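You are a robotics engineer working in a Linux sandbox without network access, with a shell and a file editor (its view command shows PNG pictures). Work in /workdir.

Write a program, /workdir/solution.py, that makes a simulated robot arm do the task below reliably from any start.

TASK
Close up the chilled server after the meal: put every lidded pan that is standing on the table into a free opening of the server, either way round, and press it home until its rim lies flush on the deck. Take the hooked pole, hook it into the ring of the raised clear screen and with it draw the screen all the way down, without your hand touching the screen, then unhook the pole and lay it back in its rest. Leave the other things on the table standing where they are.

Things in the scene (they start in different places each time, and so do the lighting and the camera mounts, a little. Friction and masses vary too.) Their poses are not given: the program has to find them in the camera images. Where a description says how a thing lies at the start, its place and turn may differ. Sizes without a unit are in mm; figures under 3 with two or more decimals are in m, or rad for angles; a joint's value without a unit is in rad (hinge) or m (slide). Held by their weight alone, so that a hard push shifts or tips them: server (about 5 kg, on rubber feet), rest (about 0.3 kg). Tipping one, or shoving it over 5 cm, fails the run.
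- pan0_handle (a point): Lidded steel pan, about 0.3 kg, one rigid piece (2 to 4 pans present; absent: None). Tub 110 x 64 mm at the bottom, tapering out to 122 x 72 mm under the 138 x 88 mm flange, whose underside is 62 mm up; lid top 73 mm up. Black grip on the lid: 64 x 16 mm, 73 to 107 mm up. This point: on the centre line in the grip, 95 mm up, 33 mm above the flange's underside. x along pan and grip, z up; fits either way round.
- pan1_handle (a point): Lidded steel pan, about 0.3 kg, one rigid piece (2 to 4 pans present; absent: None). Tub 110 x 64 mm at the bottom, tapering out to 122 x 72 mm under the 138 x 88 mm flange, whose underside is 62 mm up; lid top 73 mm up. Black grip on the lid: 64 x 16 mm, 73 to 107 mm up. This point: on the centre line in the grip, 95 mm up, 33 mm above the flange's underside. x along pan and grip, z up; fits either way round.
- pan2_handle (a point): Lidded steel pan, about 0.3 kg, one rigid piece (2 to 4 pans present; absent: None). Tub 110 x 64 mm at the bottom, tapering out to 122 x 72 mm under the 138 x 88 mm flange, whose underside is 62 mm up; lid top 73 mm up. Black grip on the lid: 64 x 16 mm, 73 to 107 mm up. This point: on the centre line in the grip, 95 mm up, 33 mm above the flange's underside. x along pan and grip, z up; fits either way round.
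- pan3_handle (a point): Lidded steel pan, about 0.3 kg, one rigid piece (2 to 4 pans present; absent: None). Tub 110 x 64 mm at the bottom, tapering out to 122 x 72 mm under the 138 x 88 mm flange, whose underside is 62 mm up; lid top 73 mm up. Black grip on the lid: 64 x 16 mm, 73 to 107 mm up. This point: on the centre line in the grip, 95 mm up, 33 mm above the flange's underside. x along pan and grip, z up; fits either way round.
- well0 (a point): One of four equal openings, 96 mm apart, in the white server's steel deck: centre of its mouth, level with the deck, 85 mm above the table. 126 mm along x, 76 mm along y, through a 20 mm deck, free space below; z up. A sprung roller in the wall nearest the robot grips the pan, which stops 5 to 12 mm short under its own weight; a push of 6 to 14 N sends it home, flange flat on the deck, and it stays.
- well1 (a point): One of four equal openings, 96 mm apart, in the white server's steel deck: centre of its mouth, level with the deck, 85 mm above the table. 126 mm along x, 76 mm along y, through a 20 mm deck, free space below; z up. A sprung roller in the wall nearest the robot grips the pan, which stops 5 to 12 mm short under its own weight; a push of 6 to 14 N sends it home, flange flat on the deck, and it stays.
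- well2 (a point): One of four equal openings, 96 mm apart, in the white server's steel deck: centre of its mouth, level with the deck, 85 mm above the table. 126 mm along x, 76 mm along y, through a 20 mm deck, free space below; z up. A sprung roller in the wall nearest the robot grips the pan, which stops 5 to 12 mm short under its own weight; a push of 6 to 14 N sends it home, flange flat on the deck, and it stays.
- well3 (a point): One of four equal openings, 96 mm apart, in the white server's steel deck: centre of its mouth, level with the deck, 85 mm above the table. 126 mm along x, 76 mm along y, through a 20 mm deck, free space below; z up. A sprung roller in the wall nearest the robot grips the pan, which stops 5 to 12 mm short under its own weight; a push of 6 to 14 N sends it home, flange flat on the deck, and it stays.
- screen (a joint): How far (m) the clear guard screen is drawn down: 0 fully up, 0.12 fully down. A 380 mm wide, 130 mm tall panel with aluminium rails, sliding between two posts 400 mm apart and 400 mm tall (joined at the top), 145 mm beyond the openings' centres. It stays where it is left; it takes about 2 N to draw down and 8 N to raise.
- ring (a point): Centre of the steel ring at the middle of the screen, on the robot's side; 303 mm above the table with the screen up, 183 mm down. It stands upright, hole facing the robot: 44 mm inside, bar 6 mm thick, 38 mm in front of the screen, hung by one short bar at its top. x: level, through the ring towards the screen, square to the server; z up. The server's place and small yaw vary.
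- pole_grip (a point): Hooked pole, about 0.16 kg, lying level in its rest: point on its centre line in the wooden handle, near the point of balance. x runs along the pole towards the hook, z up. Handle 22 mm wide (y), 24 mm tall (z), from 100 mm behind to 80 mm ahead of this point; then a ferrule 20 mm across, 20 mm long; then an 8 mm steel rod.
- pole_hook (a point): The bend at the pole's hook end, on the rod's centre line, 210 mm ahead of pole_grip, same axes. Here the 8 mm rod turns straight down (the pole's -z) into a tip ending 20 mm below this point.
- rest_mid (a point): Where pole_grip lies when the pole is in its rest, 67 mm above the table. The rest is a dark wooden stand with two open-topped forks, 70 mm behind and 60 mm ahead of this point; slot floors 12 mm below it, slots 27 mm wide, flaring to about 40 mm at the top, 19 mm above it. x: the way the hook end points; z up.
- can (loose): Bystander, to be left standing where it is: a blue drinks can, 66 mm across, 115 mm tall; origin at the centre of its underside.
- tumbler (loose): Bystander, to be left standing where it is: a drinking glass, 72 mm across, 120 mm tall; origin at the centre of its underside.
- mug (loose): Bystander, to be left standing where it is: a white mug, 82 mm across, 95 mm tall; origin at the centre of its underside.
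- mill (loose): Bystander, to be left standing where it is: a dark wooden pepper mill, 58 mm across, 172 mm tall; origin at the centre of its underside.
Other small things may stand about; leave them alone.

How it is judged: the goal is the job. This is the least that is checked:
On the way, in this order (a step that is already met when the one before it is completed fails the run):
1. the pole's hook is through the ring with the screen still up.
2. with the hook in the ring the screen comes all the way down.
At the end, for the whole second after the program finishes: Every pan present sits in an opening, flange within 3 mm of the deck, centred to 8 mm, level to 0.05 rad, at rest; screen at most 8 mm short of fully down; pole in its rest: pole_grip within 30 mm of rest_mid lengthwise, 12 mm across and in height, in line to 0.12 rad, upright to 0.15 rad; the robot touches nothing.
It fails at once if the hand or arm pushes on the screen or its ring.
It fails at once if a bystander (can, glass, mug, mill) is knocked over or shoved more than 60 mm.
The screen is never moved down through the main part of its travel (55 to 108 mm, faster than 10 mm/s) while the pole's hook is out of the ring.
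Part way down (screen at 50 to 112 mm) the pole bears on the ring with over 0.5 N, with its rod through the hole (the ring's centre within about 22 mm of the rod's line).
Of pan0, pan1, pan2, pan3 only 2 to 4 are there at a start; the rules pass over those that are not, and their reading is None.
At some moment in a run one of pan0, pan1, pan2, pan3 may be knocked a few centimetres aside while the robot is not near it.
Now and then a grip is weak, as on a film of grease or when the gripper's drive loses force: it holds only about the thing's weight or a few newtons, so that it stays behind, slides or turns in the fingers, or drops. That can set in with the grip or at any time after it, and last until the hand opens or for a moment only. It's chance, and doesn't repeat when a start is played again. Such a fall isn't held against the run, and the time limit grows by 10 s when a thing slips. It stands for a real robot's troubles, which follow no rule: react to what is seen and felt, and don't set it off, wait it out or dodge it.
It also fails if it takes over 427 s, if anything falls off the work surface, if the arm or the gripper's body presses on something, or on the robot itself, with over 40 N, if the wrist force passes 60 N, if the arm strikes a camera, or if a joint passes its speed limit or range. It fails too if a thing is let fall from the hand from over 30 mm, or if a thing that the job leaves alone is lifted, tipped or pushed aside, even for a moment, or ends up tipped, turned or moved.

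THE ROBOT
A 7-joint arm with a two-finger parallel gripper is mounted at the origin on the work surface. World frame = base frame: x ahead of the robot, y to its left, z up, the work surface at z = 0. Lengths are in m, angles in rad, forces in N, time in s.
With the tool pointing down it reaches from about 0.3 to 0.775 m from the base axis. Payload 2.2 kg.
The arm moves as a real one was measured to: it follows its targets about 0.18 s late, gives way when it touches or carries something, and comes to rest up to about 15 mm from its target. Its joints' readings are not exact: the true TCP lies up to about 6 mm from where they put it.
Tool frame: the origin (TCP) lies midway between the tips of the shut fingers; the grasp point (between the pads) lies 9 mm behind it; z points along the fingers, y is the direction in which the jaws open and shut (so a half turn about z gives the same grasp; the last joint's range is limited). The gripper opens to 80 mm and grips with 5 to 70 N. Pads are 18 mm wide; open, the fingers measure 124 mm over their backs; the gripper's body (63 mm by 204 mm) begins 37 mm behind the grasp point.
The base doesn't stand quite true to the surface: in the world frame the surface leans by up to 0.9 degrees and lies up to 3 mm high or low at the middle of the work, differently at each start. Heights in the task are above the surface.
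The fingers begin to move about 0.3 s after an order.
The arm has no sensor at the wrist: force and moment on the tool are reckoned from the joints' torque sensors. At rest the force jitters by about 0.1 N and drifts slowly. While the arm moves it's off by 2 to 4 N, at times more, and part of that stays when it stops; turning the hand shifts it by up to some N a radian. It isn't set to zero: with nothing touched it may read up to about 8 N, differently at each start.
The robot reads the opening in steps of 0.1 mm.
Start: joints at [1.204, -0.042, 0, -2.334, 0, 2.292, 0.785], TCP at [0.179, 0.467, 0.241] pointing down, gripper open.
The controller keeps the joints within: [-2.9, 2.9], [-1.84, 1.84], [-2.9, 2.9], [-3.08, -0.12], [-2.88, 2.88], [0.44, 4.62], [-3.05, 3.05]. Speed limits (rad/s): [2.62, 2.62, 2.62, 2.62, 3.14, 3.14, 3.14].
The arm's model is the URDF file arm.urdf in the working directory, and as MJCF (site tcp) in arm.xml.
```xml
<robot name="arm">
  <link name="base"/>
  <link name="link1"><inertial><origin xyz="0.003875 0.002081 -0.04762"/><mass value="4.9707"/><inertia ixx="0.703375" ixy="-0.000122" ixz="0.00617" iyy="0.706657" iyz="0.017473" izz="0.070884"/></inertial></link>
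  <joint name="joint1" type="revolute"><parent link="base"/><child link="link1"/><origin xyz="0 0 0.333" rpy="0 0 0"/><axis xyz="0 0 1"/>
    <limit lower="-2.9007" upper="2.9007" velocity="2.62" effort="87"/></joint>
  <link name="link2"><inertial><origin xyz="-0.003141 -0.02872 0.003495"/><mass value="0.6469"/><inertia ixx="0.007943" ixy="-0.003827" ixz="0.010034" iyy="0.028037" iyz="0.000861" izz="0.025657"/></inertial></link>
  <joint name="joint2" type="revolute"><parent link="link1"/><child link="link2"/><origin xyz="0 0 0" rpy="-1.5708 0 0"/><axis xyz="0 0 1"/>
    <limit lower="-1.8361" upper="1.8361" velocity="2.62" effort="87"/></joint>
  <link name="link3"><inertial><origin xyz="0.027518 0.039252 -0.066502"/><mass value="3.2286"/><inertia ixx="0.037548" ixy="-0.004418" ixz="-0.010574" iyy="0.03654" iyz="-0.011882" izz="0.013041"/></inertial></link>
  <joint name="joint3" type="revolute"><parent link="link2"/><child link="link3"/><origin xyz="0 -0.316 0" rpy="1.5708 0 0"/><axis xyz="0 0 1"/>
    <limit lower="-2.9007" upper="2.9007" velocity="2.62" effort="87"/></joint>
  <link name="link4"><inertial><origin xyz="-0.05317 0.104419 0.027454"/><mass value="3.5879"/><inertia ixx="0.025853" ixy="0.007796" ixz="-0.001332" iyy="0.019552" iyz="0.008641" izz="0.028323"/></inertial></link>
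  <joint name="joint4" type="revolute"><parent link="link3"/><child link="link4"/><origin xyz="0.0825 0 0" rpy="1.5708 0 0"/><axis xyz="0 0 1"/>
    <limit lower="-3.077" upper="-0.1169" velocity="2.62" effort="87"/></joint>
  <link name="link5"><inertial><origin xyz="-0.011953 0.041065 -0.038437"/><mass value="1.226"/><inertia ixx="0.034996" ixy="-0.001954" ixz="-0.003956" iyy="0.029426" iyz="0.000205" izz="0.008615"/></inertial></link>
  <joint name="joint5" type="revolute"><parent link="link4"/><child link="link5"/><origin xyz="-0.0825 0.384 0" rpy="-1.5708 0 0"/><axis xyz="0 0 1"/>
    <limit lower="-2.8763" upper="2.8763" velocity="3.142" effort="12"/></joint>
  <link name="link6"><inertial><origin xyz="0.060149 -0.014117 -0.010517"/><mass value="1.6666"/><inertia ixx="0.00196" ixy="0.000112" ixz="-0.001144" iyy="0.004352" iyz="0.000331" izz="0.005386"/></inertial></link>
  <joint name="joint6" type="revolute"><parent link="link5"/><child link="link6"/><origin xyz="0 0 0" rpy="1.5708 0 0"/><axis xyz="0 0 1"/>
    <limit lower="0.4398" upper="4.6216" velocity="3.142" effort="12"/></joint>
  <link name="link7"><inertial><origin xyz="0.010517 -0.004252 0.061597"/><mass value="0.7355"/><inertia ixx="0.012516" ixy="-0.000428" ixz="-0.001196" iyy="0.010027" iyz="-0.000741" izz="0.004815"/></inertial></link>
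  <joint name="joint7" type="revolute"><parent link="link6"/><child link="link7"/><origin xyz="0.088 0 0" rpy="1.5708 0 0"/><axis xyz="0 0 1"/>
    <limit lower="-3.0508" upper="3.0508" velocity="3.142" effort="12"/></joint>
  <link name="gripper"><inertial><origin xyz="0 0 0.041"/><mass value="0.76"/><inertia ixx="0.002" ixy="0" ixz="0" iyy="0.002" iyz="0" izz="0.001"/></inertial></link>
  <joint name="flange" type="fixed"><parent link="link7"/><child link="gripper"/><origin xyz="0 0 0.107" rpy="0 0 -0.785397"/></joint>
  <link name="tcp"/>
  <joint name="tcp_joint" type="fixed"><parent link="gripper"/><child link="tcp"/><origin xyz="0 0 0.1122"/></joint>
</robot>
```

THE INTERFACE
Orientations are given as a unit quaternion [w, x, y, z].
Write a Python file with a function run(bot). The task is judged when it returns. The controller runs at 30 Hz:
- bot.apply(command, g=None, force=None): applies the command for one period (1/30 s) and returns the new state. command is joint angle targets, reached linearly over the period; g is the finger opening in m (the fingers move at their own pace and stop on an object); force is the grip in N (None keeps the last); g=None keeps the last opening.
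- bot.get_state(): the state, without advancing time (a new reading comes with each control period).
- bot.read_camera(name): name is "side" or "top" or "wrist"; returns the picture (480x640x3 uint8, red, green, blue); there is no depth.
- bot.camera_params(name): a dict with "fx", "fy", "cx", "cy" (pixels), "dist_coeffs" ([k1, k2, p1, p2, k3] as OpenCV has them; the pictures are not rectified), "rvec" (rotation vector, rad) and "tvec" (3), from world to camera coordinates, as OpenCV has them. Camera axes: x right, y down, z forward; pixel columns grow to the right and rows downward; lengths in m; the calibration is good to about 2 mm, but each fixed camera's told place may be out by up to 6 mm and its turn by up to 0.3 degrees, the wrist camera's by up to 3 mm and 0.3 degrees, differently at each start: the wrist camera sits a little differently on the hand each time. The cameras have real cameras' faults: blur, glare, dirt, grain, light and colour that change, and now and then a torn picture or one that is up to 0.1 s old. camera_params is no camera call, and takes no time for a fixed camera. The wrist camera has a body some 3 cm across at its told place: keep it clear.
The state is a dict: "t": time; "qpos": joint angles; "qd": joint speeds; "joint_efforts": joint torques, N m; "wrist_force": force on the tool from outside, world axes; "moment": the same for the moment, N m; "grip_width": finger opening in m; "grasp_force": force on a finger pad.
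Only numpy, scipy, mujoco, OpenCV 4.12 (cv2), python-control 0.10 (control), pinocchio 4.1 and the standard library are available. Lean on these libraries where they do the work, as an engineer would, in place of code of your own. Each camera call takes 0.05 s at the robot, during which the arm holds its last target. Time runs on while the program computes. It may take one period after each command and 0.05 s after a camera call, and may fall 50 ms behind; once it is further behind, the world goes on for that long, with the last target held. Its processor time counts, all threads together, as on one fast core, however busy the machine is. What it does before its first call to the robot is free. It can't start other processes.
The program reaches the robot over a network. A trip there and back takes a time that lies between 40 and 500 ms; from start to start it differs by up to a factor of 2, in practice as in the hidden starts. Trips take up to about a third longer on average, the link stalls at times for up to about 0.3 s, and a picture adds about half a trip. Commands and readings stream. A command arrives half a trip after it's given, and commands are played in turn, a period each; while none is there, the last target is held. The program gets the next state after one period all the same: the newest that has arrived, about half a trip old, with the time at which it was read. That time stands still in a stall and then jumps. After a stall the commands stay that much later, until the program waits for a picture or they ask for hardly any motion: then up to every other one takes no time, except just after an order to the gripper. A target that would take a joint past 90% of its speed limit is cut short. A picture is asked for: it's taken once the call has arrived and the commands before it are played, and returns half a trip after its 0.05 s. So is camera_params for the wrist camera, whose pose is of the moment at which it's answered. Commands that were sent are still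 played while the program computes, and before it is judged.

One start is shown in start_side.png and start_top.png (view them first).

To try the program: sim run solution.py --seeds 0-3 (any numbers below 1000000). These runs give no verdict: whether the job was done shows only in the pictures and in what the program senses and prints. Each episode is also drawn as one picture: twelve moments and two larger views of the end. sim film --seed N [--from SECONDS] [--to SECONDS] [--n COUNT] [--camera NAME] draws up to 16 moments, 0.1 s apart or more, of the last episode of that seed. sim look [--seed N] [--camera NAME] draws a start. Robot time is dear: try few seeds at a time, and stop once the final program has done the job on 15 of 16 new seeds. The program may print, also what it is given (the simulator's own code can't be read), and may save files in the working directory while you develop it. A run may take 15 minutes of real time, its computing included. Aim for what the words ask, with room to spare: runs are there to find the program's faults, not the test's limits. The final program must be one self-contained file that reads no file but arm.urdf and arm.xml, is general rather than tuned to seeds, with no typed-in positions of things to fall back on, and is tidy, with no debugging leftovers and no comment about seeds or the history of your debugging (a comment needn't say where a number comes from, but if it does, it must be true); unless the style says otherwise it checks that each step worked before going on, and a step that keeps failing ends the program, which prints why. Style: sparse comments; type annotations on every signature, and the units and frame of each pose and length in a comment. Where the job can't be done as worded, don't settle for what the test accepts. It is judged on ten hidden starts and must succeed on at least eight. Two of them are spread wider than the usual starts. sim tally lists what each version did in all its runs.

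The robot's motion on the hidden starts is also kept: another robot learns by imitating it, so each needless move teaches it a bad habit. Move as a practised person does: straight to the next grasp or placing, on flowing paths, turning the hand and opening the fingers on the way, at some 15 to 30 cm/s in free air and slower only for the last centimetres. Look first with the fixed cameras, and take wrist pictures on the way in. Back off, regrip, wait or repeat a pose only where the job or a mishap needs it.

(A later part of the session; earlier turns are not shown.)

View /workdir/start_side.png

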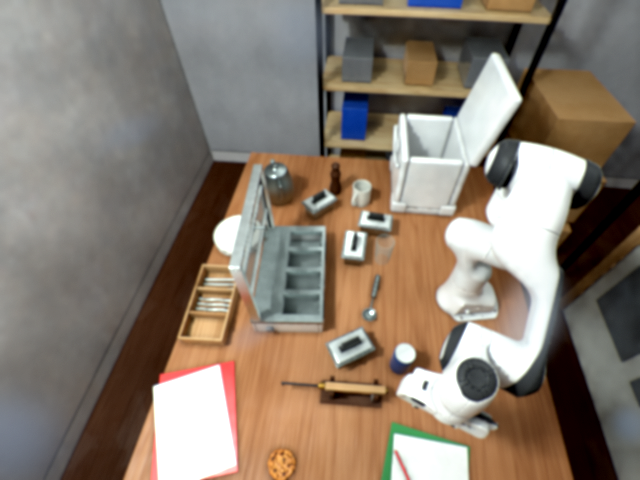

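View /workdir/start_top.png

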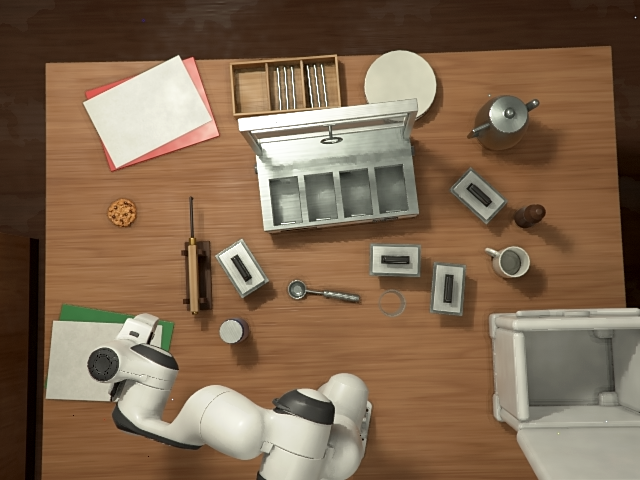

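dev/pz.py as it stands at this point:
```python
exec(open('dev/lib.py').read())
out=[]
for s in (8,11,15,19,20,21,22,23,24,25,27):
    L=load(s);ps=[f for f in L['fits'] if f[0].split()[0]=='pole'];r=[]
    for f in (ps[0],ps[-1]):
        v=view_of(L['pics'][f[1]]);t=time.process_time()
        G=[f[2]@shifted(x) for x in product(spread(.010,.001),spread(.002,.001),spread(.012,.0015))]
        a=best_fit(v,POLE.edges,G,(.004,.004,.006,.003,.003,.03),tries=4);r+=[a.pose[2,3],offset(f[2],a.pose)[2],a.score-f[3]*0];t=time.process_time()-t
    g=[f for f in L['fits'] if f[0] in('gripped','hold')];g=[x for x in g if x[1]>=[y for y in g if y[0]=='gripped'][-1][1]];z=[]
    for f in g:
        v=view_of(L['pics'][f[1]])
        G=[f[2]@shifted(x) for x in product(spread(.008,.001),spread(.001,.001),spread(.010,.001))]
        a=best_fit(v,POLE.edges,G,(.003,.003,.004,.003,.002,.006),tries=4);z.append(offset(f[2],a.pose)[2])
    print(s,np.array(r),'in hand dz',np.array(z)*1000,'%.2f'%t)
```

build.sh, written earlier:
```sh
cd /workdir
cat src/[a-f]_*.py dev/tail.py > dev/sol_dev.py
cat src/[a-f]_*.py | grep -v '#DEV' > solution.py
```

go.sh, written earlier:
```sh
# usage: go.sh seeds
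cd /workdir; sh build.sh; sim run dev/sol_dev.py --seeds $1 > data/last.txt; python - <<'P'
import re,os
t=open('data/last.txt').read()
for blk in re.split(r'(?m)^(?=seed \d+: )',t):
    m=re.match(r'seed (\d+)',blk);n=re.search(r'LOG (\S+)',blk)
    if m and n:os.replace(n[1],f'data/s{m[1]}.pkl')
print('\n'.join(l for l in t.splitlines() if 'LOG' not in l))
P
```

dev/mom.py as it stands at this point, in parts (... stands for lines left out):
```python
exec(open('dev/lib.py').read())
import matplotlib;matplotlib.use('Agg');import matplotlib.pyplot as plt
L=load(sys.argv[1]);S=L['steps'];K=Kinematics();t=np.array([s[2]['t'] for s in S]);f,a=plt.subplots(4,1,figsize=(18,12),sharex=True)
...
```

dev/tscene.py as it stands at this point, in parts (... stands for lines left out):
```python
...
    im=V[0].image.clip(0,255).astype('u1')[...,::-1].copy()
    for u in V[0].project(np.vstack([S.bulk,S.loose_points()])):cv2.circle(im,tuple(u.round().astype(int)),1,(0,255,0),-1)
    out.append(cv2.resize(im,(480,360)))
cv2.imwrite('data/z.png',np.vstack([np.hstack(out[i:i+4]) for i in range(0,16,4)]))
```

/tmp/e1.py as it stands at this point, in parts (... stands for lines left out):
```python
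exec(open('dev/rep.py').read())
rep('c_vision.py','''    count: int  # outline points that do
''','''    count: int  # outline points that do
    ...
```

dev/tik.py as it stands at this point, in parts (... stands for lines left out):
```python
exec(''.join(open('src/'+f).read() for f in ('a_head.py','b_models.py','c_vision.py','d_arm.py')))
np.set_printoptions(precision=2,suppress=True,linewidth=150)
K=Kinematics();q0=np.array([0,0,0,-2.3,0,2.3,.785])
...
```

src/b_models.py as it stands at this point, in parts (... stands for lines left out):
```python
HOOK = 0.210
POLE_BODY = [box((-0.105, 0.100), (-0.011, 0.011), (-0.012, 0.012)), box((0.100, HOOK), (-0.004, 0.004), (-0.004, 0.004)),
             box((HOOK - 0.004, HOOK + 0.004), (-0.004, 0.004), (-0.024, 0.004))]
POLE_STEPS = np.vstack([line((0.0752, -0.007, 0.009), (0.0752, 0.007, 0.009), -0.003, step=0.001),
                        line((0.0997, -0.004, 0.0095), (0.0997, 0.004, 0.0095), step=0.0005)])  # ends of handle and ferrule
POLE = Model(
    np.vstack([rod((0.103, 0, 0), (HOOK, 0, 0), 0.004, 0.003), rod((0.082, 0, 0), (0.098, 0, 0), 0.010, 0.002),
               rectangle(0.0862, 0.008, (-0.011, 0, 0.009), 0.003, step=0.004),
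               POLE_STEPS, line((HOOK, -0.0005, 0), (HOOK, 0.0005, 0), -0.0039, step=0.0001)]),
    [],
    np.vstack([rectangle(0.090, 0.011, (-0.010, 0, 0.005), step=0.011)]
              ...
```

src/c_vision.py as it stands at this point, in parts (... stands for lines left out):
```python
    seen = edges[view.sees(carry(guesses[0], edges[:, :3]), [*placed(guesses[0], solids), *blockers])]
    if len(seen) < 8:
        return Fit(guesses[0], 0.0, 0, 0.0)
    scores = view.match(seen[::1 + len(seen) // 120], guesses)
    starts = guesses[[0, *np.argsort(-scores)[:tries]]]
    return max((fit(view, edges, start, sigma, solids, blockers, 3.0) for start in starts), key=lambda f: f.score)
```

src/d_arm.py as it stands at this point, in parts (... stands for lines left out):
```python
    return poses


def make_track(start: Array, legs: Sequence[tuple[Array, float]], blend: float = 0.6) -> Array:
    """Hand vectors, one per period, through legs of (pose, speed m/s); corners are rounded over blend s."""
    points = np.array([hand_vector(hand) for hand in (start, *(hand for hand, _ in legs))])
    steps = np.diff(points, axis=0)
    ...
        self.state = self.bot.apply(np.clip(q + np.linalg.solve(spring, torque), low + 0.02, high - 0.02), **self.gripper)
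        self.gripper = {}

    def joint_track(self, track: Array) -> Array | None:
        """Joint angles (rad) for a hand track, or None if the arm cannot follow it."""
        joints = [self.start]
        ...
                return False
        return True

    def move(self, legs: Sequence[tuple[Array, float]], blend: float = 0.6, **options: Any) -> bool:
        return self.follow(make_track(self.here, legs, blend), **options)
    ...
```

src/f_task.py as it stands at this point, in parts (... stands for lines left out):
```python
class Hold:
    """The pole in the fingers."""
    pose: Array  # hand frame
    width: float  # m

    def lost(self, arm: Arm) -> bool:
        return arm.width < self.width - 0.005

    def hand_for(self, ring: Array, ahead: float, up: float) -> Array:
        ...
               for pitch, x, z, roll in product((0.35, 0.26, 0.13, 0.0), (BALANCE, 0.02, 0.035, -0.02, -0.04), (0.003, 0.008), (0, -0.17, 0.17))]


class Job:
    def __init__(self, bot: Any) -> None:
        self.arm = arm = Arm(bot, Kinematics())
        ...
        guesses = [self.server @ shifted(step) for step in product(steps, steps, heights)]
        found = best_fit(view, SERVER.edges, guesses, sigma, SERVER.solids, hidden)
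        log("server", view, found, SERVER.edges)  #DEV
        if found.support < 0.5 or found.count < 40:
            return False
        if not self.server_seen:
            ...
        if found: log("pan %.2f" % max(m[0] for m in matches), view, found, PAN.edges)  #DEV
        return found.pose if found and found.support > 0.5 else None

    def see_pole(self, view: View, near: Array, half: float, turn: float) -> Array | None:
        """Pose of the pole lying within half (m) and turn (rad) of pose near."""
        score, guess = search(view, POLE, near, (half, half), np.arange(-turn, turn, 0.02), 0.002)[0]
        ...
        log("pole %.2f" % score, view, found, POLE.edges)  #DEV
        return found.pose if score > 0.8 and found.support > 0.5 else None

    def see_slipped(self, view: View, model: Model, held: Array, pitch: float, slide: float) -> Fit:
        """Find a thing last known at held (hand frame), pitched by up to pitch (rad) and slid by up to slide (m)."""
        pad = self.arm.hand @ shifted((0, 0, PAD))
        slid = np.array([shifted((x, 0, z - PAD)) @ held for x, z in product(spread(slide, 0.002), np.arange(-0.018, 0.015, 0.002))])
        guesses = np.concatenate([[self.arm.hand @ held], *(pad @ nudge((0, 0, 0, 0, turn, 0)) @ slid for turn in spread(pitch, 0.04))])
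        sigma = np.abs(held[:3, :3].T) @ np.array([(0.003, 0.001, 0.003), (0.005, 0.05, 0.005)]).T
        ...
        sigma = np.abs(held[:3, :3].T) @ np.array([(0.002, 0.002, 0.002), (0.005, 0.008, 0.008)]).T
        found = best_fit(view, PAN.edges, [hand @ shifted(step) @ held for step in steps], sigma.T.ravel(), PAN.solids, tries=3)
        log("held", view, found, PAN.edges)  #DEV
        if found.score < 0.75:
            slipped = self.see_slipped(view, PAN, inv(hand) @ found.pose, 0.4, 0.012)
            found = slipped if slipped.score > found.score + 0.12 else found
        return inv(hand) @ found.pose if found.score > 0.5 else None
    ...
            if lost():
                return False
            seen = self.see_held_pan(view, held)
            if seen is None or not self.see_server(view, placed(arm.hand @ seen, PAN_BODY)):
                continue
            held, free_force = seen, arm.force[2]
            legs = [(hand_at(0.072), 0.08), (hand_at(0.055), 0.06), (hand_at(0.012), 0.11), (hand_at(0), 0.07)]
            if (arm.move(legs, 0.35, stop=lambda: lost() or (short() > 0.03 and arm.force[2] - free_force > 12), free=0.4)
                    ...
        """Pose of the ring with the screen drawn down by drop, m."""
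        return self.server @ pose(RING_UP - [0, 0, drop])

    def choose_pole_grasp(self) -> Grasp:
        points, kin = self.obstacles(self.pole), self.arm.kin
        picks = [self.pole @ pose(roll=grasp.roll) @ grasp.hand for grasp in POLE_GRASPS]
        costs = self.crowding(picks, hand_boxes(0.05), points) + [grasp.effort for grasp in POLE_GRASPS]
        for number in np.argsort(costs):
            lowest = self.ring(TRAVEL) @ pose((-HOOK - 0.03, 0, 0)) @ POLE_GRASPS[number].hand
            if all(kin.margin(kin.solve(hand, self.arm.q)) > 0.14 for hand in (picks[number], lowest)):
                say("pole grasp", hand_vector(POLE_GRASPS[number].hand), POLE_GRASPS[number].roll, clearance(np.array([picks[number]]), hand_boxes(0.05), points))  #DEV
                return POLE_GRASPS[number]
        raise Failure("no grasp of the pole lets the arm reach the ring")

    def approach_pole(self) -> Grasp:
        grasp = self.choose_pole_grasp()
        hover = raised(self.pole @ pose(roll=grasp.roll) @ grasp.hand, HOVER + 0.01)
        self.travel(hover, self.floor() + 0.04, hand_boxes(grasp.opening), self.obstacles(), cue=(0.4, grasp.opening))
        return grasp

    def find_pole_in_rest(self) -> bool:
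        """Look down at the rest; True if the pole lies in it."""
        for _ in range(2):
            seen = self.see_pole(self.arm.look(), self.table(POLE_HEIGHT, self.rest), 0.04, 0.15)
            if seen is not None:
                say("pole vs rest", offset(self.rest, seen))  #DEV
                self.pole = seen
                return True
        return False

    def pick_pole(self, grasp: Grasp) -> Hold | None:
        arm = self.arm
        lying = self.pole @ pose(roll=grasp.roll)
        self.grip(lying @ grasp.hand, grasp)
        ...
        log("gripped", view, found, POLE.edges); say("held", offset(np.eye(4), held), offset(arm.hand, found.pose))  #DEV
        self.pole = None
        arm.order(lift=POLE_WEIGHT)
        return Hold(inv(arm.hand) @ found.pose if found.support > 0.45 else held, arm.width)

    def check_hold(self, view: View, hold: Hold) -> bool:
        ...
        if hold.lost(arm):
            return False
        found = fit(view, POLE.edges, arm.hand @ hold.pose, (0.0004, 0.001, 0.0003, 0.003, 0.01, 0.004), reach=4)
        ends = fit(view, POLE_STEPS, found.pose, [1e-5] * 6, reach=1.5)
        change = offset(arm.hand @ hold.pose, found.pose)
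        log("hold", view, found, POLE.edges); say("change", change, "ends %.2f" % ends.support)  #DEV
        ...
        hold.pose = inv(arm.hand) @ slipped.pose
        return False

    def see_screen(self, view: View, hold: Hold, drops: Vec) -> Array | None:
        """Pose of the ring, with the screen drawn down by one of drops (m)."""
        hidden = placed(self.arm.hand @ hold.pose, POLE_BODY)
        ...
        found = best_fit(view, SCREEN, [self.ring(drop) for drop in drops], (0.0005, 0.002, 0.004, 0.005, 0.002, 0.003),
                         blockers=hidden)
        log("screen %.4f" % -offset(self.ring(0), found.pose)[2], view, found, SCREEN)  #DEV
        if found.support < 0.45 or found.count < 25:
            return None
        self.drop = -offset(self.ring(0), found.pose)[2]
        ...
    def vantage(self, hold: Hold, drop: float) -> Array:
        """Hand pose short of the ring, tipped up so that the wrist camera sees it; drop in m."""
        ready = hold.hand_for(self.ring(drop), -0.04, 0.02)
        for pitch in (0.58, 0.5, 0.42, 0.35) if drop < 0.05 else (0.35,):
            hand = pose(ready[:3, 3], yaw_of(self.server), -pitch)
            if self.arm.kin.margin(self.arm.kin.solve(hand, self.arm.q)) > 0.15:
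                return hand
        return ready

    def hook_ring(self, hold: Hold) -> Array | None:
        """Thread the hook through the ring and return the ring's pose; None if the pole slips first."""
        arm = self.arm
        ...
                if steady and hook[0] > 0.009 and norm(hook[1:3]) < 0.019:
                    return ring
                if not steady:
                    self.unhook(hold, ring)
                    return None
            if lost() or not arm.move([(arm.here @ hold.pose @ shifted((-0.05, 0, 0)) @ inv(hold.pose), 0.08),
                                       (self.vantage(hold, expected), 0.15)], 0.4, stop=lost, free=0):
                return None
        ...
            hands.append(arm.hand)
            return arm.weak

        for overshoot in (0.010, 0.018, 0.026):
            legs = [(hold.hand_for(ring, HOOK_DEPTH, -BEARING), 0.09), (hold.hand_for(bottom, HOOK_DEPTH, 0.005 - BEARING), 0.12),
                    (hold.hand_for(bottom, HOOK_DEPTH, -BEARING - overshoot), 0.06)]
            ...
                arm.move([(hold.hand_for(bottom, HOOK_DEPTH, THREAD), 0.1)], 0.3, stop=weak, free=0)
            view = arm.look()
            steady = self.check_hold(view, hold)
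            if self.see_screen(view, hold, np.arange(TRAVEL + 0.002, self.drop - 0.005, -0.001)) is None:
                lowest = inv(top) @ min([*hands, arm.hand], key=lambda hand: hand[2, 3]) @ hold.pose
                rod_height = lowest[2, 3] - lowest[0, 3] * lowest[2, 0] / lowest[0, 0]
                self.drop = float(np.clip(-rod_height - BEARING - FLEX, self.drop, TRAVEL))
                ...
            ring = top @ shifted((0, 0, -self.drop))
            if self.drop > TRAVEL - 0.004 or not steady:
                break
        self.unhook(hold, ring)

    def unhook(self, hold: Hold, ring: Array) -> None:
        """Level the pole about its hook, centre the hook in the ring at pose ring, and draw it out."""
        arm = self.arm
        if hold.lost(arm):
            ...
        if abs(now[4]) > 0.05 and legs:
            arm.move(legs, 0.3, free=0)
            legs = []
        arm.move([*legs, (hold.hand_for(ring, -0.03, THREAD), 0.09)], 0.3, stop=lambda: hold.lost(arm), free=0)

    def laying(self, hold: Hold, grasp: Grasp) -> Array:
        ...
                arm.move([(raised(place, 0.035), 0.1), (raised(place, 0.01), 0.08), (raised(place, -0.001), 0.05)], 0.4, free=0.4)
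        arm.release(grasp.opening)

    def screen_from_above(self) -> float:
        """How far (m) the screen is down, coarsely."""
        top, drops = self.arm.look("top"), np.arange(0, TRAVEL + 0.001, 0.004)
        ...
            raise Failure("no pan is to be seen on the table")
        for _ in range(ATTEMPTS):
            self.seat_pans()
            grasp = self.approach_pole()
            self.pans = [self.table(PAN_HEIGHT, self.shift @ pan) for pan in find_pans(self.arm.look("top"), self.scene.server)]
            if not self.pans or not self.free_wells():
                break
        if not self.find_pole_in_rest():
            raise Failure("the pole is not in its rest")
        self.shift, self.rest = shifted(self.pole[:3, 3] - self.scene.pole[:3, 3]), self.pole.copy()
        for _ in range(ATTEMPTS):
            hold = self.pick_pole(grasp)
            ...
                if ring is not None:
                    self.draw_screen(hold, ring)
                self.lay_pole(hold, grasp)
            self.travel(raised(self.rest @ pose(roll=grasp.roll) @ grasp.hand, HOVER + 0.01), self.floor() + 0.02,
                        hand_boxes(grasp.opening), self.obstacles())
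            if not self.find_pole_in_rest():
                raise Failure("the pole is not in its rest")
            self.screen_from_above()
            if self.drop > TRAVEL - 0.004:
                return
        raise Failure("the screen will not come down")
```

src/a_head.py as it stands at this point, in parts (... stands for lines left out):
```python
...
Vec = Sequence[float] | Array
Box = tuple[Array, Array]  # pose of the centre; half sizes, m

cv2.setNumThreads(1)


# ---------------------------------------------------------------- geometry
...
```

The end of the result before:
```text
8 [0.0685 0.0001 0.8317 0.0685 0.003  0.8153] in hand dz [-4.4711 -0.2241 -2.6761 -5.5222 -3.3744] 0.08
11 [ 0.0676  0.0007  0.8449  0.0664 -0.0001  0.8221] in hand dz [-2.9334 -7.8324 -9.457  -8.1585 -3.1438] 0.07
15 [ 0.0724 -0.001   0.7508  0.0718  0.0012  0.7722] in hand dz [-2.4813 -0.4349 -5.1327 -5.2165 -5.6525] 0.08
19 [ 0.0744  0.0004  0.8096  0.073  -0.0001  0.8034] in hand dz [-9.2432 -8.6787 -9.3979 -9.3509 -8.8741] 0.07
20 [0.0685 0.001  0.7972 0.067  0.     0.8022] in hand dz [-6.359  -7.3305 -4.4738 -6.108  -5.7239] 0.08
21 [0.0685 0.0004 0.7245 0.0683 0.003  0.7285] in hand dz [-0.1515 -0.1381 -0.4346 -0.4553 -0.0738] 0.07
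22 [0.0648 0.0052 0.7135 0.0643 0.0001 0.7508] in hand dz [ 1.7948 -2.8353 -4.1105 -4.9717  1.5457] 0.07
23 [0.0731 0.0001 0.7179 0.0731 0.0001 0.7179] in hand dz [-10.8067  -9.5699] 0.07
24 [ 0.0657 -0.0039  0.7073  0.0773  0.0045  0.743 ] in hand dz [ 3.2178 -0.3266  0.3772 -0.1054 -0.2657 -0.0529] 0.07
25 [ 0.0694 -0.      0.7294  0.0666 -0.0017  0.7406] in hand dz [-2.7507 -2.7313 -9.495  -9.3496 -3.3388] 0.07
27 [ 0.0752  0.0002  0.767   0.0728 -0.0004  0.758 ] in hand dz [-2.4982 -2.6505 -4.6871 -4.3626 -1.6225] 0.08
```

```bash
cd /workdir && python - <<'E'
exec(open('dev/lib.py').read())
L=load(24);out=[]
for i in (9,16):
    p=L['pics'][i];v=view_of(p);f=[f for f in L['fits'] if f[1]==i][0];print(eul(p['hand']),np.round(p['state']['qd'],3))
    for z in (0,.008):
        P=raised(f[2],z);P=max((P@shifted((x,y,0)) for x in spread(.008,.0005) for y in spread(.002,.0005)),key=lambda P:v.match(POLE.edges[v.sees(carry(P,POLE.edges[:,:3]))],P[None])[0])
        k=3.5;x,y=250,0;im=p['image'][y:y+300,x:x+120,::-1];im=cv2.resize((255*(im/255)**1.3).astype('u1'),None,fx=k,fy=k,interpolation=2)
        for u in v.outline(POLE.edges,P)[1]:cv2.circle(im,tuple(((u-[x,y]+.5)*k-.5).round().astype(int)),1,(0,255,0),-1)
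        out.append(im)
cv2.imwrite('data/z.png',np.hstack(out))
E
```

View /workdir/data/z.png

```text
[ 0.4078  0.4665  0.1469  0.2362 -0.344  -0.0036] [ 0.     0.001 -0.001 -0.001  0.001  0.     0.001]
[ 0.3984  0.479   0.1502  0.2815 -0.3578 -0.0004] [ 0.003 -0.001 -0.003 -0.001  0.001 -0.001 -0.004]
```

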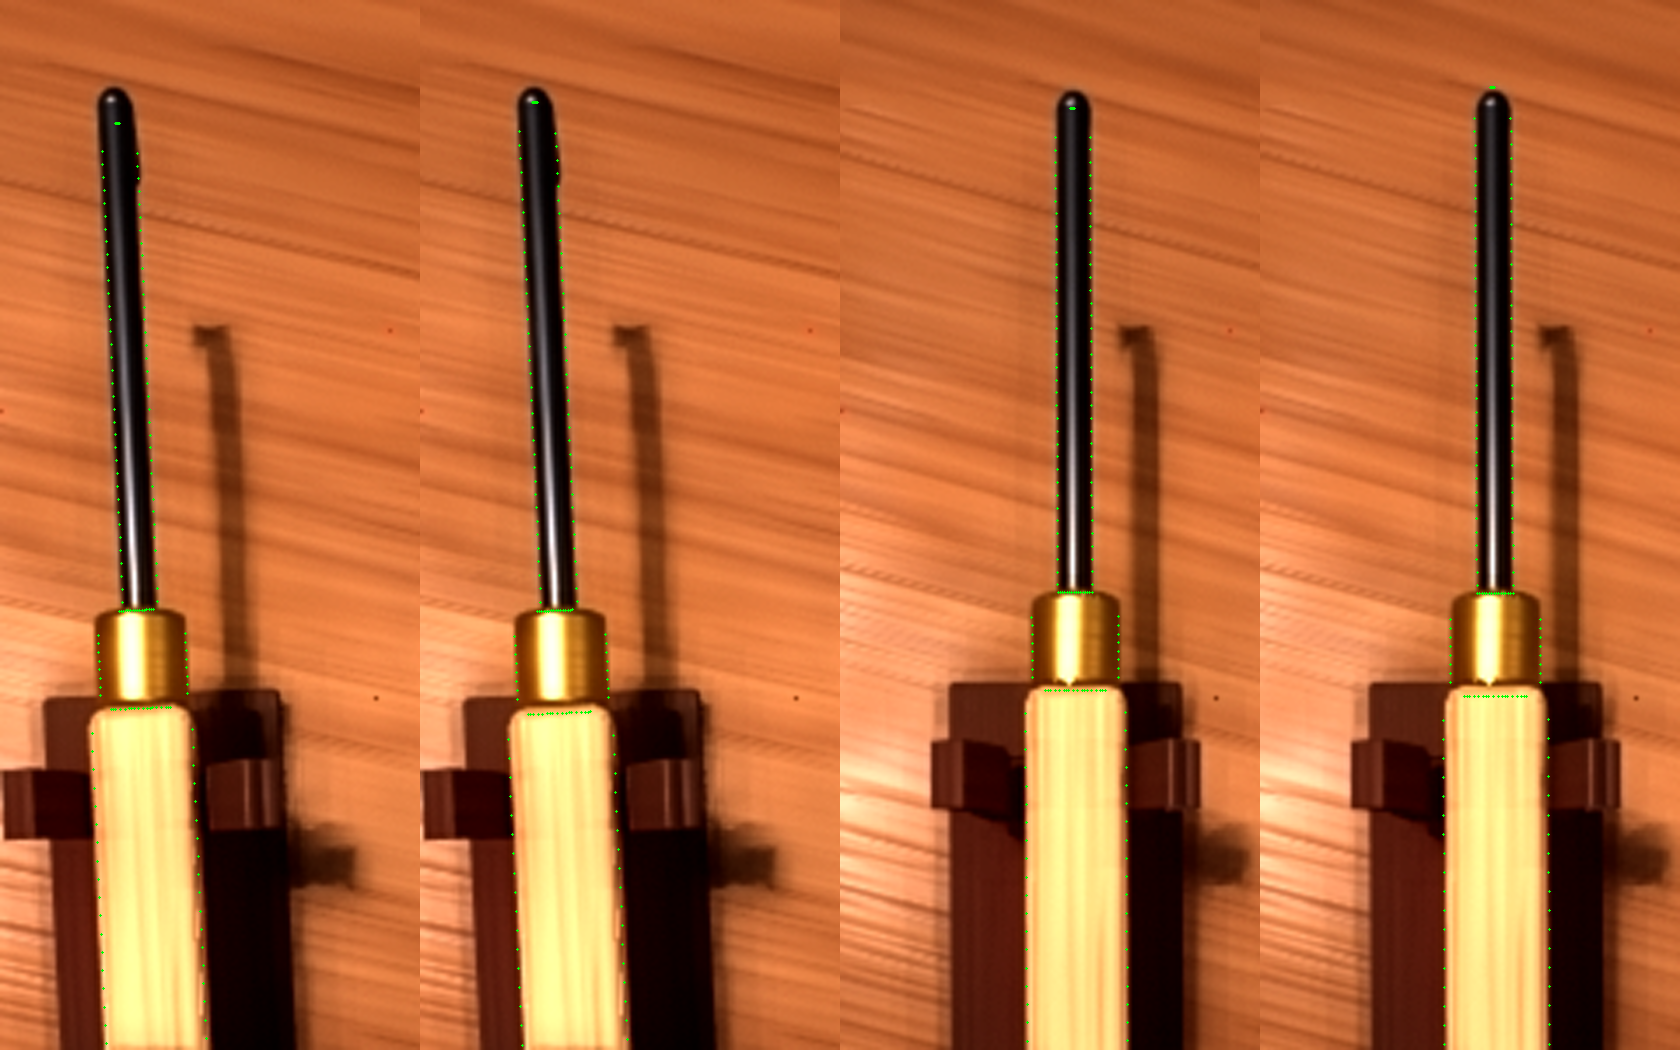

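```bash
cd /workdir && cat > /tmp/e3.py <<'E'
exec(open('dev/rep.py').read())
between('b_models.py','POLE_STEPS =','POLE = Model','''POLE_STEPS = np.vstack([line((0.0757, -0.007, 0.009), (0.0757, 0.007, 0.009), -0.003, step=0.001),
                        line((0.0997, -0.004, 0.0095), (0.0997, 0.004, 0.0095), step=0.0005)])  # ends of handle and ferrule
DARK_BEND = circle(0, 0, 72, -0.004)[np.arange(-12, 13)] + HOOK * np.eye(8)[0] + np.eye(8)[7]
''')
rep('b_models.py','POLE_STEPS, line((HOOK, -0.0005, 0), (HOOK, 0.0005, 0), -0.0039, step=0.0001)]),','POLE_STEPS, DARK_BEND]),')
E
python /tmp/e3.py; sh build.sh; cat > dev/pz.py <<'E'
exec(open('dev/lib.py').read())
out=[]
for s in (8,11,15,19,20,21,22,23,24,25,27):
    L=load(s);ps=[f for f in L['fits'] if f[0].split()[0]=='pole'];r=[];col=[]
    for f in (ps[0],ps[-1]):
        v=view_of(L['pics'][f[1]]);t=time.process_time()
        G=[f[2]@shifted(x) for x in product(spread(.010,.001),spread(.002,.001),spread(.016,.002))]
        a=best_fit(v,POLE.edges,G,(.004,.004,.006,.003,.004,.03),tries=4);h=a.pose@shifted((HOOK,0,0));r+=[a.pose[2,3],h[2,3],h[2,3]-(f[2]@shifted((HOOK,0,0)))[2,3],a.score,a.support];t=time.process_time()-t
        c=v.project(carry(a.pose,np.array([[HOOK,0,0],[.09,0,.01]])))
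        for cc in c.astype(int):
            k=4;x,y=cc-[20,25];y=max(y,0);im=L['pics'][f[1]]['image'][y:y+50,x:x+40,::-1];im=cv2.resize(im,None,fx=k,fy=k,interpolation=2)
            for u in v.outline(POLE.edges,a.pose)[1]:cv2.circle(im,tuple(((u-[x,y]+.5)*k-.5).round().astype(int)),1,(0,255,0),-1)
            col.append(im)
    out.append(np.vstack(col))
    print(s,np.array(r),'%.2f'%t)
cv2.imwrite('data/z.png',np.hstack(out))
E
python dev/pz.py
```

View /workdir/data/z.png

```text
8 [0.0691 0.0696 0.0006 0.8323 0.7871 0.0682 0.069  0.0027 0.8191 0.7747] 0.08
11 [0.0675 0.0676 0.0007 1.0722 0.8542 0.0668 0.0675 0.0004 1.0675 0.8646] 0.08
15 [ 0.0713  0.0718 -0.0022  0.7633  0.7773  0.0718  0.0733  0.001   0.7725  0.7593] 0.07
19 [0.075  0.0791 0.0011 1.031  0.8212 0.0734 0.0784 0.0004 1.0419 0.8368] 0.08
20 [0.0691 0.071  0.0015 1.0089 0.8349 0.0676 0.0701 0.0008 1.0138 0.8531] 0.08
21 [0.0685 0.0659 0.0005 0.7233 0.7886 0.0683 0.0666 0.003  0.7302 0.8001] 0.07
22 [0.0654 0.0666 0.0059 0.8062 0.8005 0.0649 0.0668 0.0009 0.8698 0.8628] 0.08
23 [ 0.0668  0.0688 -0.0062  0.8786  0.6419  0.0668  0.0688 -0.0062  0.8786  0.6419] 0.07
24 [0.0804 0.0819 0.0109 0.8845 0.8183 0.0777 0.0815 0.0049 0.8886 0.8361] 0.08
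25 [ 0.066   0.0653 -0.0034  0.9229  0.6207  0.0626  0.064  -0.0058  0.9515  0.6757] 0.08
27 [ 0.0754  0.0789  0.0005  0.8341  0.8479  0.073   0.0779 -0.0001  0.7961  0.8364] 0.08
```

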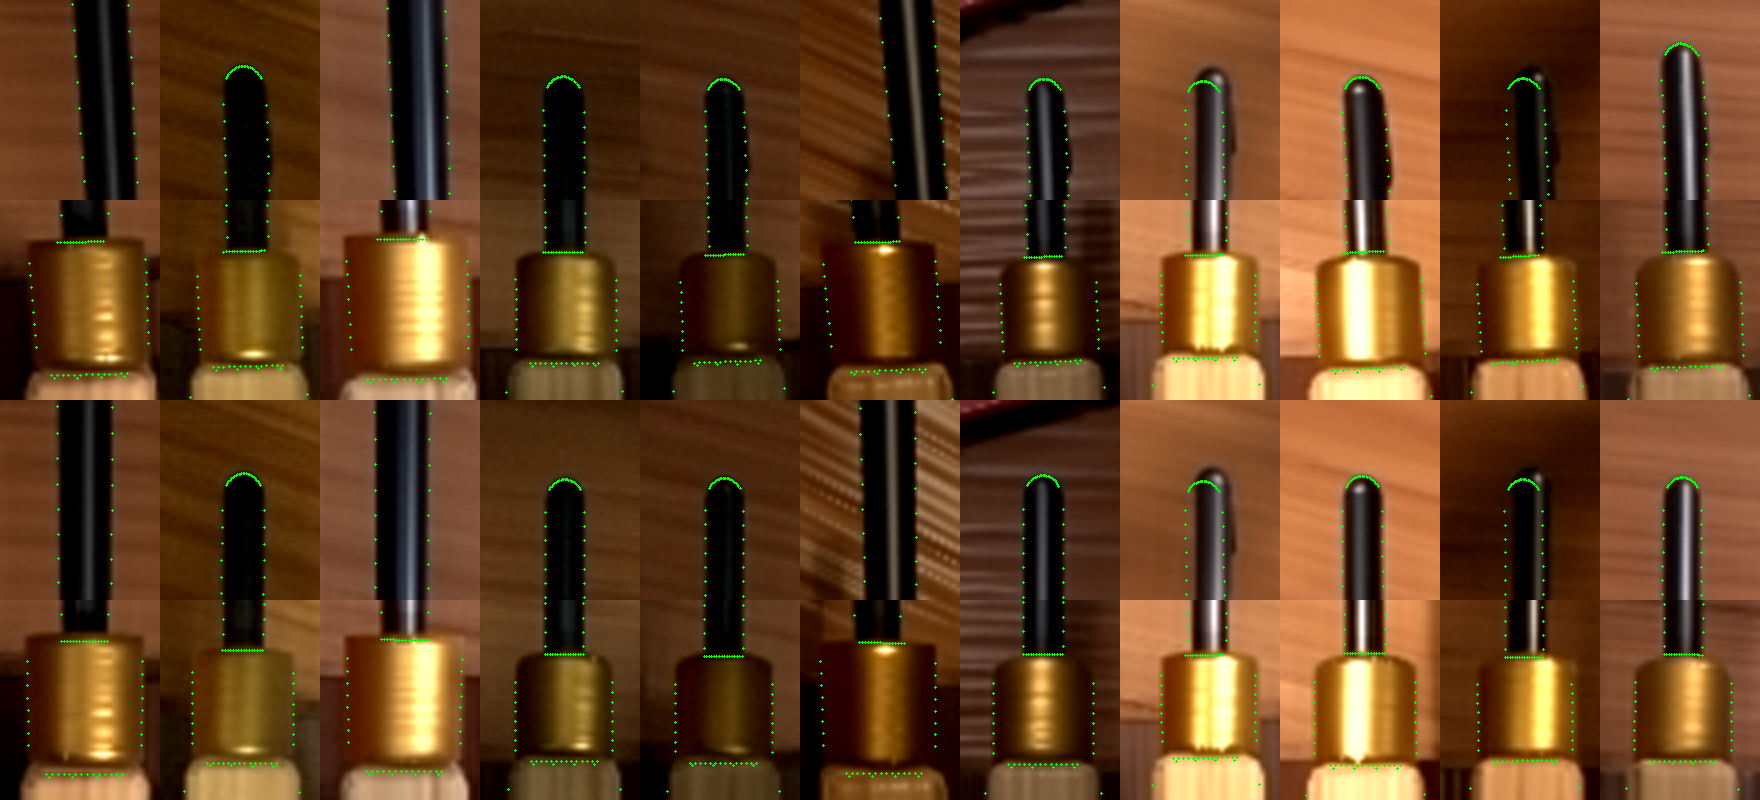

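```bash
cd /workdir && cat > /tmp/e3.py <<'E'
exec(open('dev/rep.py').read())
rep('b_models.py','DARK_BEND = circle(0, 0, 72, -0.004)[np.arange(-12, 13)] + HOOK * np.eye(8)[0] + np.eye(8)[7]','BEND = circle(0, 0, 108, -0.004)[np.arange(-18, 19)] + HOOK * np.eye(8)[0]')
rep('b_models.py','DARK_BEND]','BEND]')
E
python /tmp/e3.py; sh build.sh; python dev/pz.py
```

View /workdir/data/z.png

```text
8 [0.0691 0.0696 0.0006 0.8323 0.7871 0.0682 0.069  0.0027 0.8191 0.7747] 0.08
11 [0.0678 0.0678 0.0009 0.8432 0.854  0.0672 0.0679 0.0008 0.8233 0.8729] 0.07
15 [ 0.0713  0.0718 -0.0022  0.7633  0.7773  0.0718  0.0733  0.001   0.7725  0.7593] 0.07
19 [0.0748 0.079  0.001  0.8071 0.8147 0.0734 0.0783 0.0004 0.8006 0.8286] 0.09
20 [0.0687 0.0708 0.0013 0.7905 0.822  0.0673 0.0699 0.0005 0.7993 0.8441] 0.08
21 [0.0685 0.0659 0.0005 0.7233 0.7886 0.0683 0.0666 0.003  0.7302 0.8001] 0.06
22 [0.0652 0.0665 0.0058 0.694  0.7909 0.0649 0.0668 0.0009 0.7202 0.8582] 0.07
23 [ 0.0713  0.0732 -0.0019  0.7008  0.7573  0.0713  0.0732 -0.0019  0.7008  0.7573] 0.08
24 [0.0804 0.0819 0.0108 0.7489 0.8037 0.0777 0.0815 0.0049 0.7554 0.825 ] 0.07
25 [ 0.0695  0.0689  0.0001  0.692   0.7105  0.0662  0.0675 -0.0023  0.6841  0.7491] 0.08
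27 [0.0756 0.079  0.0006 0.7255 0.8505 0.0732 0.078  0.0001 0.7158 0.8478] 0.07
```

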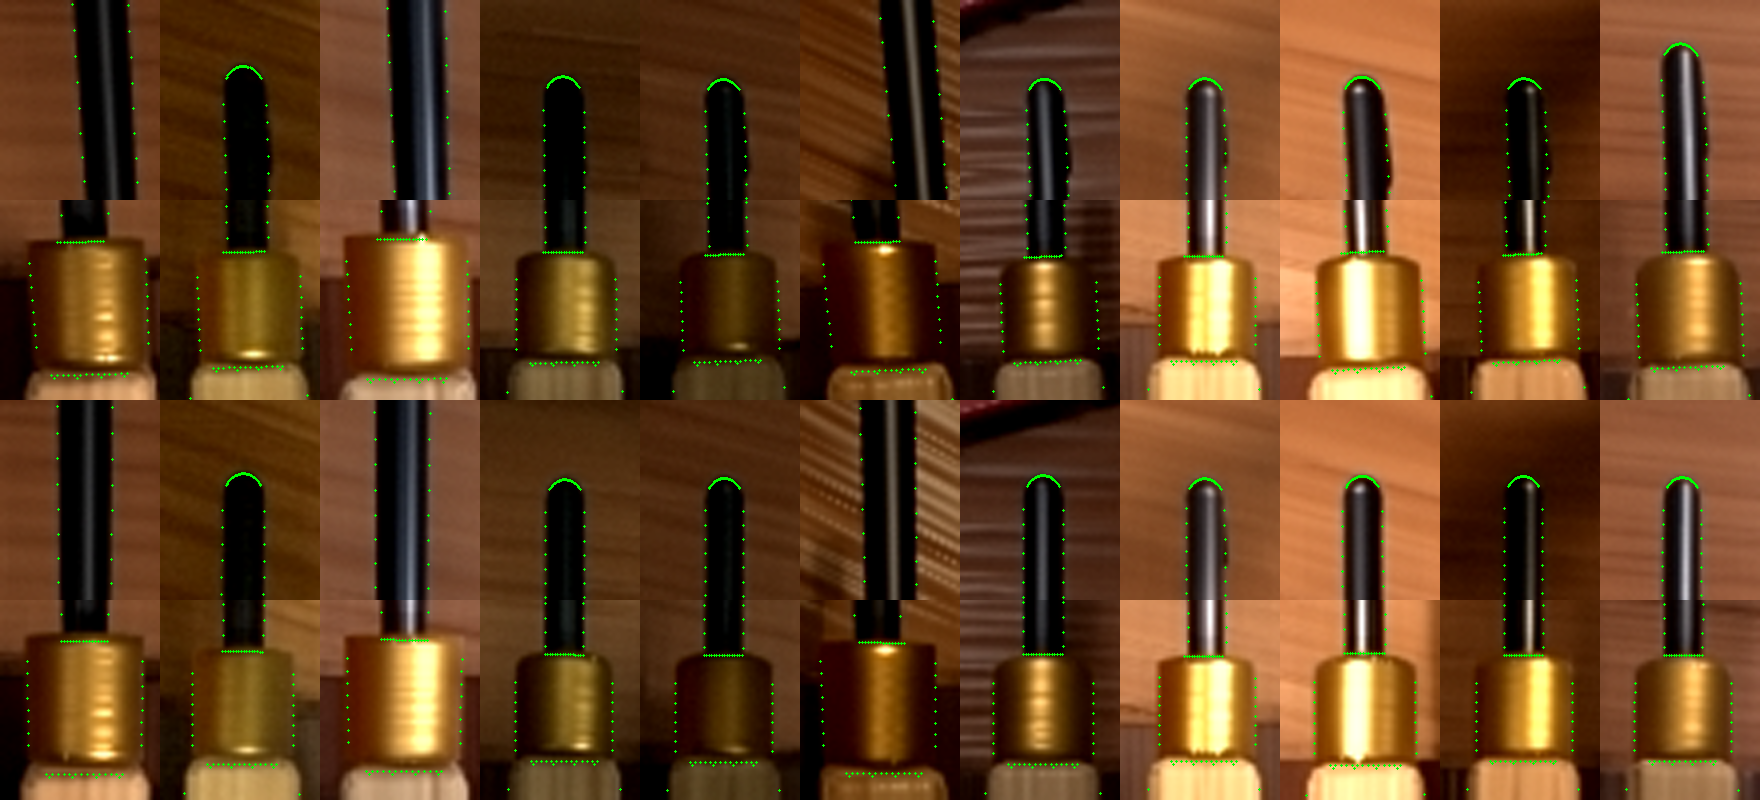

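```bash
cd /workdir && cat > /tmp/e4.py <<'E'
exec(open('dev/rep.py').read())
# vision
rep('c_vision.py','''    scores = view.match(seen[::1 + len(seen) // 120], guesses)
''','''    parts = np.array_split(guesses, 1 + len(guesses) // 2000)
    scores = np.concatenate([view.match(seen[::1 + len(seen) // 120], part) for part in parts])
''')
rep('b_models.py','''POLE = Model(''','''HOOK_TIP = rod((HOOK, 0, -0.006), (HOOK, 0, -0.020), 0.004, 0.001)
POLE = Model(''')
rep('d_arm.py','''    def joint_track(self''','''    def reaches(self, hand: Array) -> bool:
        return self.kin.margin(self.kin.solve(hand, self.start)) > 0.14

    def joint_track(self''')
rep('f_task.py','found.count < 40','found.count < 25')
rep('f_task.py','''            if seen is None or not self.see_server(view, placed(arm.hand @ seen, PAN_BODY)):
                continue
''','''            self.see_server(view, placed(arm.hand @ held, PAN_BODY))
            if seen is None or not self.server_seen:
                continue
''')
rep('f_task.py','if found.score < 0.75:','if found.score < 0.7:')
between('f_task.py','    def see_pole','    def see_slipped','''    def see_pole(self, view: View, planes: Sequence[Array], half: float) -> Array | None:
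        """Pose of the pole lying about in line with one of the given poses, within half (m) of it."""
        matches = [search(view, POLE, plane, (half, half), spread(0.2, 0.02), 0.002)[0] for plane in planes]
        steps = list(product(spread(0.012, 0.001), spread(0.002, 0.001), spread(0.016, 0.002)))
        loose = len(planes) > 1
        sigma = (0.004, 0.004, 0.006, 0.003, 0.05 if loose else 0.004, 0.03)
        fits = [best_fit(view, POLE.edges, [guess @ shifted(step) for step in steps], sigma, tries=4)
                for score, guess in sorted(matches, key=lambda match: -match[0])[:6] if score > 0.7]
        found = max(fits, key=lambda f: f.score, default=None)
        if found: log("pole %.2f" % max(m[0] for m in matches), view, found, POLE.edges)  #DEV
        return found.pose if found and found.support > 0.55 else None

''')
rep('f_task.py','''held: Array, pitch: float, slide: float) -> Fit:
        """Find a thing last known at held (hand frame), pitched by up to pitch (rad) and slid by up to slide (m)."""''',
'''held: Array, pitch: float, slide: float, sink: float) -> Fit:
        """Find a thing last known at held (hand frame) that has turned (rad), slid and sunk (m) by up to these amounts."""''')
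rep('f_task.py','np.arange(-0.018, 0.015, 0.002))])','spread(sink, 0.002))])')
rep('f_task.py','0.4, 0.012)','0.4, 0.012, 0.016)')
rep('f_task.py','''    width: float  # m

    def lost''','''    width: float  # m
    marks: Array  # how it looked when last found, see markings

    def lost''')
rep('f_task.py','''class Job:''','''def markings(view: View, pole: Array) -> Array:
    """The steps of colour along the top of a pole at this pose, from handle to rod, as a unit vector."""
    strip = np.array([[(x, y, 0.009) for y in spread(0.003, 0.001)] for x in np.arange(0.055, 0.120, 0.0005)])
    colour = np.log(view.sample(view.project(carry(pole, strip))).mean(1) + 8)
    steps = (colour[4:] - colour[:-4]).ravel()
    return steps / (norm(steps) + 1e-9)


class Job:''')
between('f_task.py','    def choose_pole_grasp','    def pick_pole','''    def choose_pole_grasp(self) -> Grasp:
        points = self.obstacles(self.pole)
        picks = [self.pole @ pose(roll=grasp.roll) @ grasp.hand for grasp in POLE_GRASPS]
        costs = self.crowding(picks, hand_boxes(0.05), points) + [grasp.effort for grasp in POLE_GRASPS]
        for number in np.argsort(costs):
            lowest = self.ring(TRAVEL) @ pose((-HOOK - 0.03, 0, 0)) @ POLE_GRASPS[number].hand
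            if self.arm.reaches(picks[number]) and self.arm.reaches(lowest):
                say("pole grasp", hand_vector(POLE_GRASPS[number].hand), POLE_GRASPS[number].roll, clearance(np.array([picks[number]]), hand_boxes(0.05), points))  #DEV
                return POLE_GRASPS[number]
        raise Failure("the arm cannot reach a grasp of the pole")

    def hover_over_pole(self, pole: Array, grasp: Grasp) -> None:
        """Go above a grasp of the pole at this pose, tipped up so that the wrist camera sees the hook."""
        spot = pole @ shifted((max(0, grasp.hand[0, 3]), 0, HOVER + 0.004))
        hands = [spot @ pose(pitch=-pitch) for pitch in (0.35, 0.26, 0.13)]
        self.travel(next(filter(self.arm.reaches, hands), spot), self.floor() + 0.025, hand_boxes(grasp.opening),
                    self.obstacles(), cue=(0.4, grasp.opening))

    def find_pole_in_rest(self) -> bool:
        """Look down at the rest; True if the pole lies in or on it."""
        for _ in range(2):
            seen = self.see_pole(self.arm.look(), [self.table(POLE_HEIGHT, self.rest)], 0.04)
            if seen is not None:
                say("pole vs rest", offset(self.rest, seen))  #DEV
                self.pole = seen
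                return True
        return False

''')
rep('f_task.py','''        return Hold(inv(arm.hand) @ found.pose if found.support > 0.45 else held, arm.width)''',
'''        pole = found.pose if found.support > 0.45 else arm.hand @ held
        return Hold(inv(arm.hand) @ pole, arm.width, markings(view, pole))''')
between('f_task.py','''        ends = fit(view''','    def see_screen','''        slide = max(spread(0.02, 0.0005), key=lambda x: hold.marks @ markings(view, found.pose @ shifted((x, 0, 0))))
        log("hold", view, found, POLE.edges); say("change", offset(arm.hand @ hold.pose, found.pose), "slide %.4f" % slide)  #DEV
        if found.support < 0.4 or abs(slide) > 0.0015 or abs(offset(arm.hand @ hold.pose, found.pose)[4]) > 0.025:
            slipped = self.see_slipped(view, POLE, hold.pose, 1.0, 0.04, 0.008)
            say("slip", offset(arm.hand @ hold.pose, slipped.pose))  #DEV
            if slipped.support > 0.4:
                hold.pose, hold.marks = inv(arm.hand) @ slipped.pose, markings(view, slipped.pose)
            print("The pole slipped in the fingers")
            return False
        hold.pose = inv(arm.hand) @ found.pose
        return not arm.weak

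''')
between('f_task.py','''        for pitch in (0.58''','    def hook_ring','''        pitches = (0.58, 0.5, 0.42, 0.35) if drop < 0.05 else (0.35, 0.26)
        return next(filter(self.arm.reaches, (pose(ready[:3, 3], yaw_of(self.server), -pitch) for pitch in pitches)), ready)

''')
rep('f_task.py','(0.010, 0.018, 0.026)','(0.017, 0.025, 0.033)')
rep('f_task.py','''            if self.see_screen(view, hold, np.arange(TRAVEL + 0.002, self.drop - 0.005, -0.001)) is None:
''','''            drops = np.arange(TRAVEL + 0.002, self.drop - 0.005, -0.001)
            unseen = self.see_screen(view, hold, drops) is None
            if unseen:
''')
rep('f_task.py','''                break
        self.unhook(hold, ring)
''','''                break
        if steady and unseen:
            self.unhook(hold, ring, [(self.vantage(hold, self.drop), 0.15)])
            self.see_screen(arm.look(), hold, drops)
        else:
            self.unhook(hold, ring)
''')
rep('f_task.py','''    def unhook(self, hold: Hold, ring: Array) -> None:
        """Level the pole about its hook, centre the hook in the ring at pose ring, and draw it out."""''',
'''    def unhook(self, hold: Hold, ring: Array, onward: Sequence[Leg] = ()) -> None:
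        """Level the pole about its hook, centre the hook in the ring at pose ring, draw it out and go on."""''')
rep('f_task.py','THREAD), 0.09)], 0.3, stop=lambda: hold.lost','THREAD), 0.09), *onward], 0.3, stop=lambda: hold.lost')
rep('a_head.py','''
cv2.setNum''','''Leg = tuple[Array, float]  # hand pose to pass; speed towards it, m/s

cv2.setNum''')
s=open('src/d_arm.py').read().replace('Sequence[tuple[Array, float]]','Sequence[Leg]').replace('through legs of (pose, speed m/s);','from pose start through the legs;');open('src/d_arm.py','w').write(s)
between('f_task.py','    def screen_from_above','    def work','')
rep('f_task.py','''            grasp = self.approach_pole()
''','''            grasp = self.choose_pole_grasp()
            self.hover_over_pole(self.pole, grasp)
''')
between('f_task.py','''            self.travel(raised(self.rest @ pose(roll''','''            if not self.find_pole_in_rest():
                raise Failure("the pole is not in its rest")
            self.screen''','''            self.hover_over_pole(self.rest, grasp)
''')
rep('f_task.py','''            self.screen_from_above()
''','')
E
python /tmp/e4.py && cat >> dev/tail.py <<'E'

# ---- fault injection: one file per fault in data/faults, named kind_gripnumber_delay[_nopans]
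import os as _os
_F = {}
for _n in sorted(_os.listdir("/workdir/data/faults")):
    try: _os.remove("/workdir/data/faults/" + _n)
    except OSError: continue
    _k = _n.split("_"); _F = dict(kind=_k[0], grip=int(_k[1]), delay=float(_k[2]), nopans="nopans" in _k, pansonly="pansonly" in _k, n=0, t=None); print("FAULT", _n); break
if _F:
    _apply = _Bot.apply
    def _apply2(s, c, **k):
        st = s.b.get_state()
        if k.get("g") == 0.0:
            _F["n"] += 1
            if _F["n"] == _F["grip"]: _F["t"] = st["t"] + 0.7 + _F["delay"]
        if k.get("g", 0) > 0: _F["hide"] = False; _F["t"] = None
        if _F["t"] and st["t"] > _F["t"] and not k:
            _F["t"] = None; say("FAULT now")
            if _F["kind"] == "drop": k = dict(g=st["grip_width"] + 0.004, force=70); _F["shut"] = st["t"] + 0.45
            else: k = dict(g=0.0, force=5); _F["hide"] = _F["kind"] == "grease"
        elif _F.get("shut") and st["t"] > _F["shut"] and not k: _F["shut"] = None; k = dict(g=0.0, force=70)
        return _apply(s, c, **k)
    _Bot.apply = _apply2
    _weak = Arm.weak.fget
    Arm.weak = property(lambda a: a.state["grasp_force"] < 1 if _F.get("hide") else _weak(a))
    if _F["nopans"]:
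        Job.seat_pans = lambda self: None
        _init = Job.__init__
        def _init2(self, bot):
            global find_pans
            _init(self, bot); find_pans = lambda *a: []
        Job.__init__ = _init2
    if _F["pansonly"]:
        def _stop(self, *a): raise Failure("pans only")
        Job.choose_pole_grasp = _stop
E
mkdir -p data/faults; touch data/faults/{drop_1_1.2_pansonly,drop_1_1.7_pansonly,drop_1_2.2_pansonly,drop_1_2.9_pansonly}; sh go.sh 28-31
```

```text
seed 28: stopped at 29.68 s: the force at the wrist passed 60 N (29.68 s, 2.24 s of it while the program computed)
  peaks (forces smoothed over 0.04 s; joint_speed as a share of its limit): {'wrist_N': 60.16, 'joint_speed': 0.3}
  printed:
    FAULT drop_1_2.2_pansonly
    A pan slipped from the fingers
seed 29: ran (54.04 s, 1.32 s of it while the program computed)
  peaks (forces smoothed over 0.04 s; joint_speed as a share of its limit): {'wrist_N': 35.21, 'joint_speed': 0.53}
  printed:
    FAULT drop_1_2.9_pansonly
    A pan slipped from the fingers
    Stopped: pans only
seed 30: ran (41.57 s, 1.14 s of it while the program computed)
  peaks (forces smoothed over 0.04 s; joint_speed as a share of its limit): {'wrist_N': 35.76, 'joint_speed': 0.33}
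  printed:
    FAULT drop_1_1.7_pansonly
    A pan slipped from the fingers
    Stopped: pans only
seed 31: ran (36.85 s, 0.83 s of it while the program computed)
  peaks (forces smoothed over 0.04 s; joint_speed as a share of its limit): {'wrist_N': 23.63, 'joint_speed': 0.4}
  printed:
    FAULT drop_1_1.2_pansonly
    A pan slipped from the fingers
    A pan slipped from the fingers
    Stopped: pans only
seed 28 drawn, picture: /workdir/pics/film_60_28.png
seed 29 drawn, picture: /workdir/pics/film_60_29.png
seed 30 drawn, picture: /workdir/pics/film_60_30.png
seed 31 drawn, picture: /workdir/pics/film_60_31.png
4 run
```

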